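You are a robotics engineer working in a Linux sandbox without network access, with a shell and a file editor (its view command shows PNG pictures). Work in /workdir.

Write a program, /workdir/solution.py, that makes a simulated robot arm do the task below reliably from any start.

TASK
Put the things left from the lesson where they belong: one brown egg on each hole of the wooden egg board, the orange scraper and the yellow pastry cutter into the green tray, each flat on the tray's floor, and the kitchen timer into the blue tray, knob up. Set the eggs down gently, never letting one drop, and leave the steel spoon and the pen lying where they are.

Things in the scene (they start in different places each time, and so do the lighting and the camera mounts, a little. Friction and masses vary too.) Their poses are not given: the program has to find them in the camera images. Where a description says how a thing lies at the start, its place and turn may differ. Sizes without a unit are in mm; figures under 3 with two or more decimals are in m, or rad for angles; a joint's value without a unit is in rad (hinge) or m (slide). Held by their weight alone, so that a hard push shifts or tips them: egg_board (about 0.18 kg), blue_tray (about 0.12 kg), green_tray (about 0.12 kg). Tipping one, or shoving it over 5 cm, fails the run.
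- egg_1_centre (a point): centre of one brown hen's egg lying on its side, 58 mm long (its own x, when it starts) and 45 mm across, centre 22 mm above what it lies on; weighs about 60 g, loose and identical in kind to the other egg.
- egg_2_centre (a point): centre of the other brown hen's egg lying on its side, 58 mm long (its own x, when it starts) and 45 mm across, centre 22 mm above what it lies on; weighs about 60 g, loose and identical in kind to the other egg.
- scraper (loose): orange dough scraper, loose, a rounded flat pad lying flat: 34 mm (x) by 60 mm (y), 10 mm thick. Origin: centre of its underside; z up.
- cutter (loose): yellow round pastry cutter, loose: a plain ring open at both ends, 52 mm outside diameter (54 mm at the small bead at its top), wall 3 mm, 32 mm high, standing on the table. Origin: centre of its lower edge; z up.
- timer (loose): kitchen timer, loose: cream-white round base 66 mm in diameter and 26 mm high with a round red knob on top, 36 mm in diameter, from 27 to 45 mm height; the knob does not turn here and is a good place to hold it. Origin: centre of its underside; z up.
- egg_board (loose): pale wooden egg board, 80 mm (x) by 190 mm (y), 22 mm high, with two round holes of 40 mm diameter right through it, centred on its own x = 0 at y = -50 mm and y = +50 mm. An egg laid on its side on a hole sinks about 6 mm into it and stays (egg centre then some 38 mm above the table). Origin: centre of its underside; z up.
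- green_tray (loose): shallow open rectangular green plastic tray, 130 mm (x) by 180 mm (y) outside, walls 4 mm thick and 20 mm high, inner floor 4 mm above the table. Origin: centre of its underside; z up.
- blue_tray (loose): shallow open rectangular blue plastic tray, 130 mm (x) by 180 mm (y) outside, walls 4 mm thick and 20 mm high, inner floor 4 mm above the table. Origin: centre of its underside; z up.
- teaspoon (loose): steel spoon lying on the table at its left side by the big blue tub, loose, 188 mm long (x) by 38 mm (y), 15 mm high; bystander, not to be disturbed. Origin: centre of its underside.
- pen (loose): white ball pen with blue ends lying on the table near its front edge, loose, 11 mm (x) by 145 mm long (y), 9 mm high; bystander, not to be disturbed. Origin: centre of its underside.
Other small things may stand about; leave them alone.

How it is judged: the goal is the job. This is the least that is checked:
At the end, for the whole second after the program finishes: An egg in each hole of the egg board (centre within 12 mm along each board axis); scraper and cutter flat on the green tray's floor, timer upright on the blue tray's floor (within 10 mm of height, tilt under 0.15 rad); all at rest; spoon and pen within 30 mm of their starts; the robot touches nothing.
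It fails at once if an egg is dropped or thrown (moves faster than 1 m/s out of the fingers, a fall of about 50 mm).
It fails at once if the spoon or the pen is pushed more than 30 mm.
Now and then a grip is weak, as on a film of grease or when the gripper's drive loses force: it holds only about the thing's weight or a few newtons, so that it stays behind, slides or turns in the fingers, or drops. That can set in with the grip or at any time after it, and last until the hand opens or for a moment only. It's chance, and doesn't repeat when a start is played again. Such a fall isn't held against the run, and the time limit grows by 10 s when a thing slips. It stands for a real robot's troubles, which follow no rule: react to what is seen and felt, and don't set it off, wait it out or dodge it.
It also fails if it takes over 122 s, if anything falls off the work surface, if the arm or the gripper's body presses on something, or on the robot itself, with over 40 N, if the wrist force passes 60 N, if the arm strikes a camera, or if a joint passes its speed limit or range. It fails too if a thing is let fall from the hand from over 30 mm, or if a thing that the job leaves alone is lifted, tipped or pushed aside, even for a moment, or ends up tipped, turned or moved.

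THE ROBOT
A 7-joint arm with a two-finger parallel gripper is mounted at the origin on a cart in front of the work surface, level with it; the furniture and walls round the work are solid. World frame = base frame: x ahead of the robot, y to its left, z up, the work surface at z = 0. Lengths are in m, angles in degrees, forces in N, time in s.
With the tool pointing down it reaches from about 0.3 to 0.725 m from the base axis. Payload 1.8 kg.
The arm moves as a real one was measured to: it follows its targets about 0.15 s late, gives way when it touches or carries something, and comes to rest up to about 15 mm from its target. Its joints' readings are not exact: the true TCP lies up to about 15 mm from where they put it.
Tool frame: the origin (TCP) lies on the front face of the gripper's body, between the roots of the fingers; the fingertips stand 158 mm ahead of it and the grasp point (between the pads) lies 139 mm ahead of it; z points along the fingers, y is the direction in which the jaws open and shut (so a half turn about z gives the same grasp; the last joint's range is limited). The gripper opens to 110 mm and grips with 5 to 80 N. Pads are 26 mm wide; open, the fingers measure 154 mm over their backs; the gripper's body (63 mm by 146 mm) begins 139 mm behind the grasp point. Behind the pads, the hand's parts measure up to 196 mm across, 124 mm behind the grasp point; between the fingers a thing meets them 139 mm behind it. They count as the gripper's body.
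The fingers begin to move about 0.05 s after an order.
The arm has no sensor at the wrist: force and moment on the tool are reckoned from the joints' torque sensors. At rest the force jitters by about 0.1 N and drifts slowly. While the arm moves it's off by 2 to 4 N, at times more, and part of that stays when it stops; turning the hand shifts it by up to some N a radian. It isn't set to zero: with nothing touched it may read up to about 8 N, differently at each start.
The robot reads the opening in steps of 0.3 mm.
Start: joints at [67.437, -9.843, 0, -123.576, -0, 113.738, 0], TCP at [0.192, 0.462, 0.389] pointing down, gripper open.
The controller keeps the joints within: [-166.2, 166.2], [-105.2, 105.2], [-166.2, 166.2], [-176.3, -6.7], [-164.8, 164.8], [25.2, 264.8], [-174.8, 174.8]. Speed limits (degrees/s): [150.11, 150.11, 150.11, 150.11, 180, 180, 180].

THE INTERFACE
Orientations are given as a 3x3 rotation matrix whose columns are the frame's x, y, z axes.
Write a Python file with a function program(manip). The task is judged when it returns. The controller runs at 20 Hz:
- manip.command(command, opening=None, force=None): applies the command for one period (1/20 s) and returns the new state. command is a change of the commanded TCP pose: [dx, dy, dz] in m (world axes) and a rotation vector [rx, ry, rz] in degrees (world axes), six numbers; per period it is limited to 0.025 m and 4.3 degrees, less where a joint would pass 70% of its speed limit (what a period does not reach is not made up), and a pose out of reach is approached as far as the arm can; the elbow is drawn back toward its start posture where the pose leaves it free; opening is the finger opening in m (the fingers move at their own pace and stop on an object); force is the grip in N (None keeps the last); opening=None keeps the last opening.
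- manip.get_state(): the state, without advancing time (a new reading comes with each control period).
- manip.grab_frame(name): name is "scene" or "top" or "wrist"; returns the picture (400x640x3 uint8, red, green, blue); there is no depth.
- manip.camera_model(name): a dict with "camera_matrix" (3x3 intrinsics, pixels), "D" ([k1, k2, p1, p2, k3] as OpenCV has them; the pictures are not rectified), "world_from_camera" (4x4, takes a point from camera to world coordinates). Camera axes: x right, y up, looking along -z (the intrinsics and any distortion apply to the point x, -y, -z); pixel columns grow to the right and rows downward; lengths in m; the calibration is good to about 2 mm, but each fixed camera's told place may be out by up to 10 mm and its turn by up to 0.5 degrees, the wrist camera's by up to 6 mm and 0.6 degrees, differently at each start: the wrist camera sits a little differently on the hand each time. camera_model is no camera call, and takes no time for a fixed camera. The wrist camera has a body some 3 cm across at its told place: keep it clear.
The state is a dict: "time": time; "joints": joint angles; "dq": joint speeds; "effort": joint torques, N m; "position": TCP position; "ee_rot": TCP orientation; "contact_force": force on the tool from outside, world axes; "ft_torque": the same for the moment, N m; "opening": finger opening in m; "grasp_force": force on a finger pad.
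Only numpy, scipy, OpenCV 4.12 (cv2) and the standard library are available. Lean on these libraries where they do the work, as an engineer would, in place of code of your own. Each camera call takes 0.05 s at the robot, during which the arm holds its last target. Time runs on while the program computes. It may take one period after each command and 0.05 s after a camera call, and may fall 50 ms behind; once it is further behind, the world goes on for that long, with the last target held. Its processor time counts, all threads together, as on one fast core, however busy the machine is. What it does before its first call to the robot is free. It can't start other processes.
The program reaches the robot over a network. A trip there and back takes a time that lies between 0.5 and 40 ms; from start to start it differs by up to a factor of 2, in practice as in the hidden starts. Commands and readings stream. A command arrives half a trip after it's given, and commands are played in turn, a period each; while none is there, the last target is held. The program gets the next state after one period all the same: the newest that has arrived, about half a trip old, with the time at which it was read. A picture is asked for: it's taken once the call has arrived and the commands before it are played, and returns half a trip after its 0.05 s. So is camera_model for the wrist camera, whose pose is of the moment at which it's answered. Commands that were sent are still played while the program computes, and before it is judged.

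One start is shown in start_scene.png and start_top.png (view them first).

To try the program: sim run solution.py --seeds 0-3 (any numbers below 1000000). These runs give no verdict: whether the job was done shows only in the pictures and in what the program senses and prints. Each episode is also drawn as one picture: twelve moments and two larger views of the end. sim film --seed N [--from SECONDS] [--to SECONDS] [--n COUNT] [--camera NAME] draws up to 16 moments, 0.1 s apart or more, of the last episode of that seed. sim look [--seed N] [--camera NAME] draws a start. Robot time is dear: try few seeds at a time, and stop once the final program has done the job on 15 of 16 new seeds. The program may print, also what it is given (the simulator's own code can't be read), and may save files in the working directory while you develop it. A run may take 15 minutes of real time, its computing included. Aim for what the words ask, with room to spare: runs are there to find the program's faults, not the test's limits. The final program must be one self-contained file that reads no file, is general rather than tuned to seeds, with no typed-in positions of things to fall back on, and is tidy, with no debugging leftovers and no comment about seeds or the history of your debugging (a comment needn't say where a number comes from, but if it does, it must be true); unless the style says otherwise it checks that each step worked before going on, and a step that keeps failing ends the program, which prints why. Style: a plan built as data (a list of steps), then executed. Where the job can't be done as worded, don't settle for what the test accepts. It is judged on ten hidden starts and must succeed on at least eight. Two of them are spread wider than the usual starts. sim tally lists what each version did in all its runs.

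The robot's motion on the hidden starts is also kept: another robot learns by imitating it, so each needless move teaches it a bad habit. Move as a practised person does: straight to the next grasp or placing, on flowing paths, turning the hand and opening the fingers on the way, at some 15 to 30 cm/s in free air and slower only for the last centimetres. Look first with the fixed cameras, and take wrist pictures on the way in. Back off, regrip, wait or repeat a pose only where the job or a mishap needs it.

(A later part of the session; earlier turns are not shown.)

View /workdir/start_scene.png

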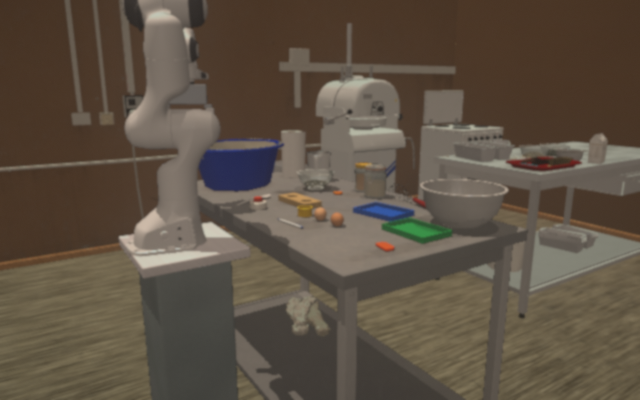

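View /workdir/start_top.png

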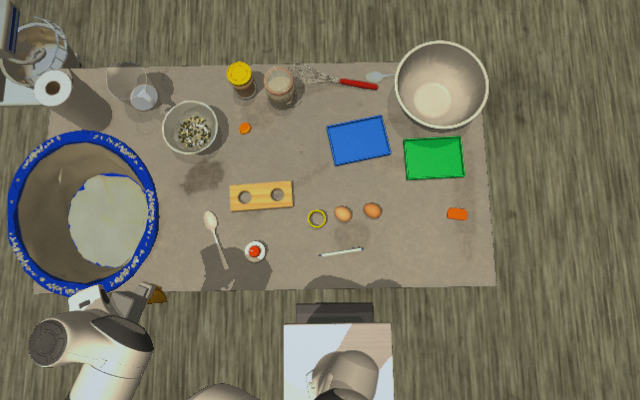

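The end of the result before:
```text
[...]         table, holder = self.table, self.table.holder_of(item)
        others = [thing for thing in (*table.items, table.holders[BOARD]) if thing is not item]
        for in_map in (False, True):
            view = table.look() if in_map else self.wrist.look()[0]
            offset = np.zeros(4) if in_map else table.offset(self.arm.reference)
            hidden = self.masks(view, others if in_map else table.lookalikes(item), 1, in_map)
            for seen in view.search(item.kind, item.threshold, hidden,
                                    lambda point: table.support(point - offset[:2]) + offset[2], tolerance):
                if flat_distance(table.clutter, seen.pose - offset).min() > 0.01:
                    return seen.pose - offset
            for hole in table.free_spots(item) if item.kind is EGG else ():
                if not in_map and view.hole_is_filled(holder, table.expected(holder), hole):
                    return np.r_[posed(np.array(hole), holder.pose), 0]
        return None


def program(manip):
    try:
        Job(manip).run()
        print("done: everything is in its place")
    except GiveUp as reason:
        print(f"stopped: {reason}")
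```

View /workdir/dev/m.png

```bash
cd /workdir && cat dev/fin.py; awk 'length>120' solution.py
```

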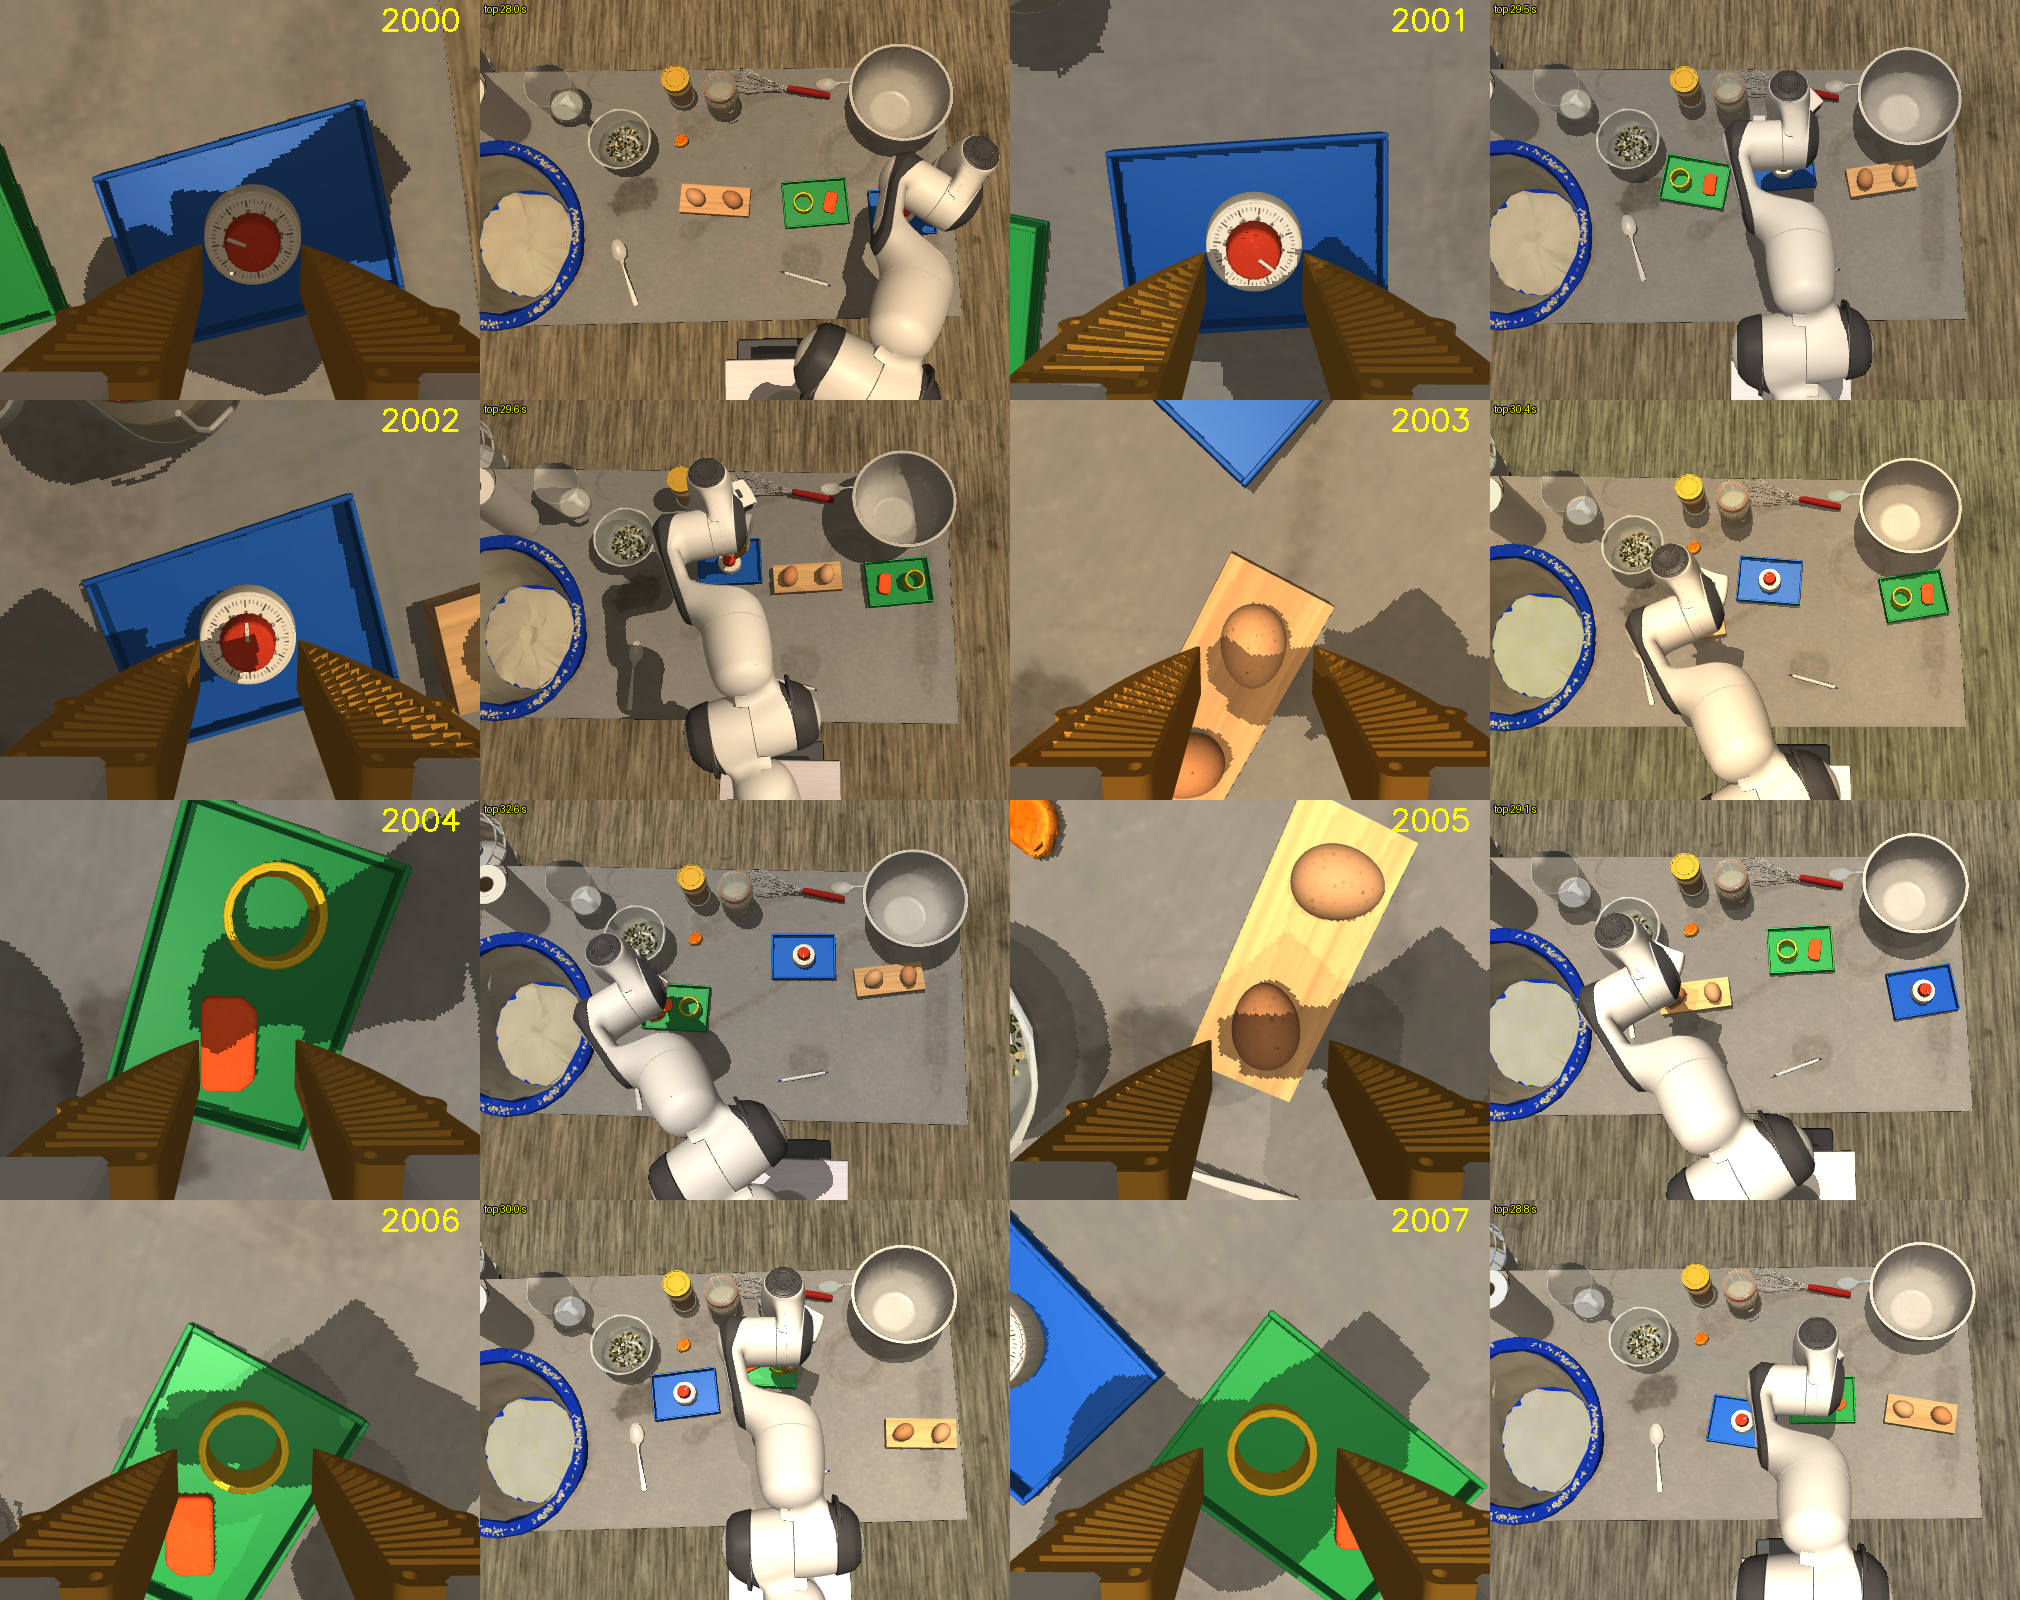

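```text
import sys;sys.path.insert(0,'dev')
from show import *
import glob,os
ims=[]
for a in sys.argv[1:]:
    f=max(glob.glob(f'pics/film_*_{a}.png'),key=os.path.getmtime);im=cv2.imread(f)[675:];im=np.hstack([im[:400,60:540],im[:400,600:1130]]);cv2.putText(im,a,(380,30),0,1,(0,255,255),2);ims.append(im)
ims+=[ims[0]*0]*(len(ims)%2);cv2.imwrite('dev/m.png',np.vstack([np.hstack(ims[i:i+2]) for i in range(0,len(ims),2)]))
```

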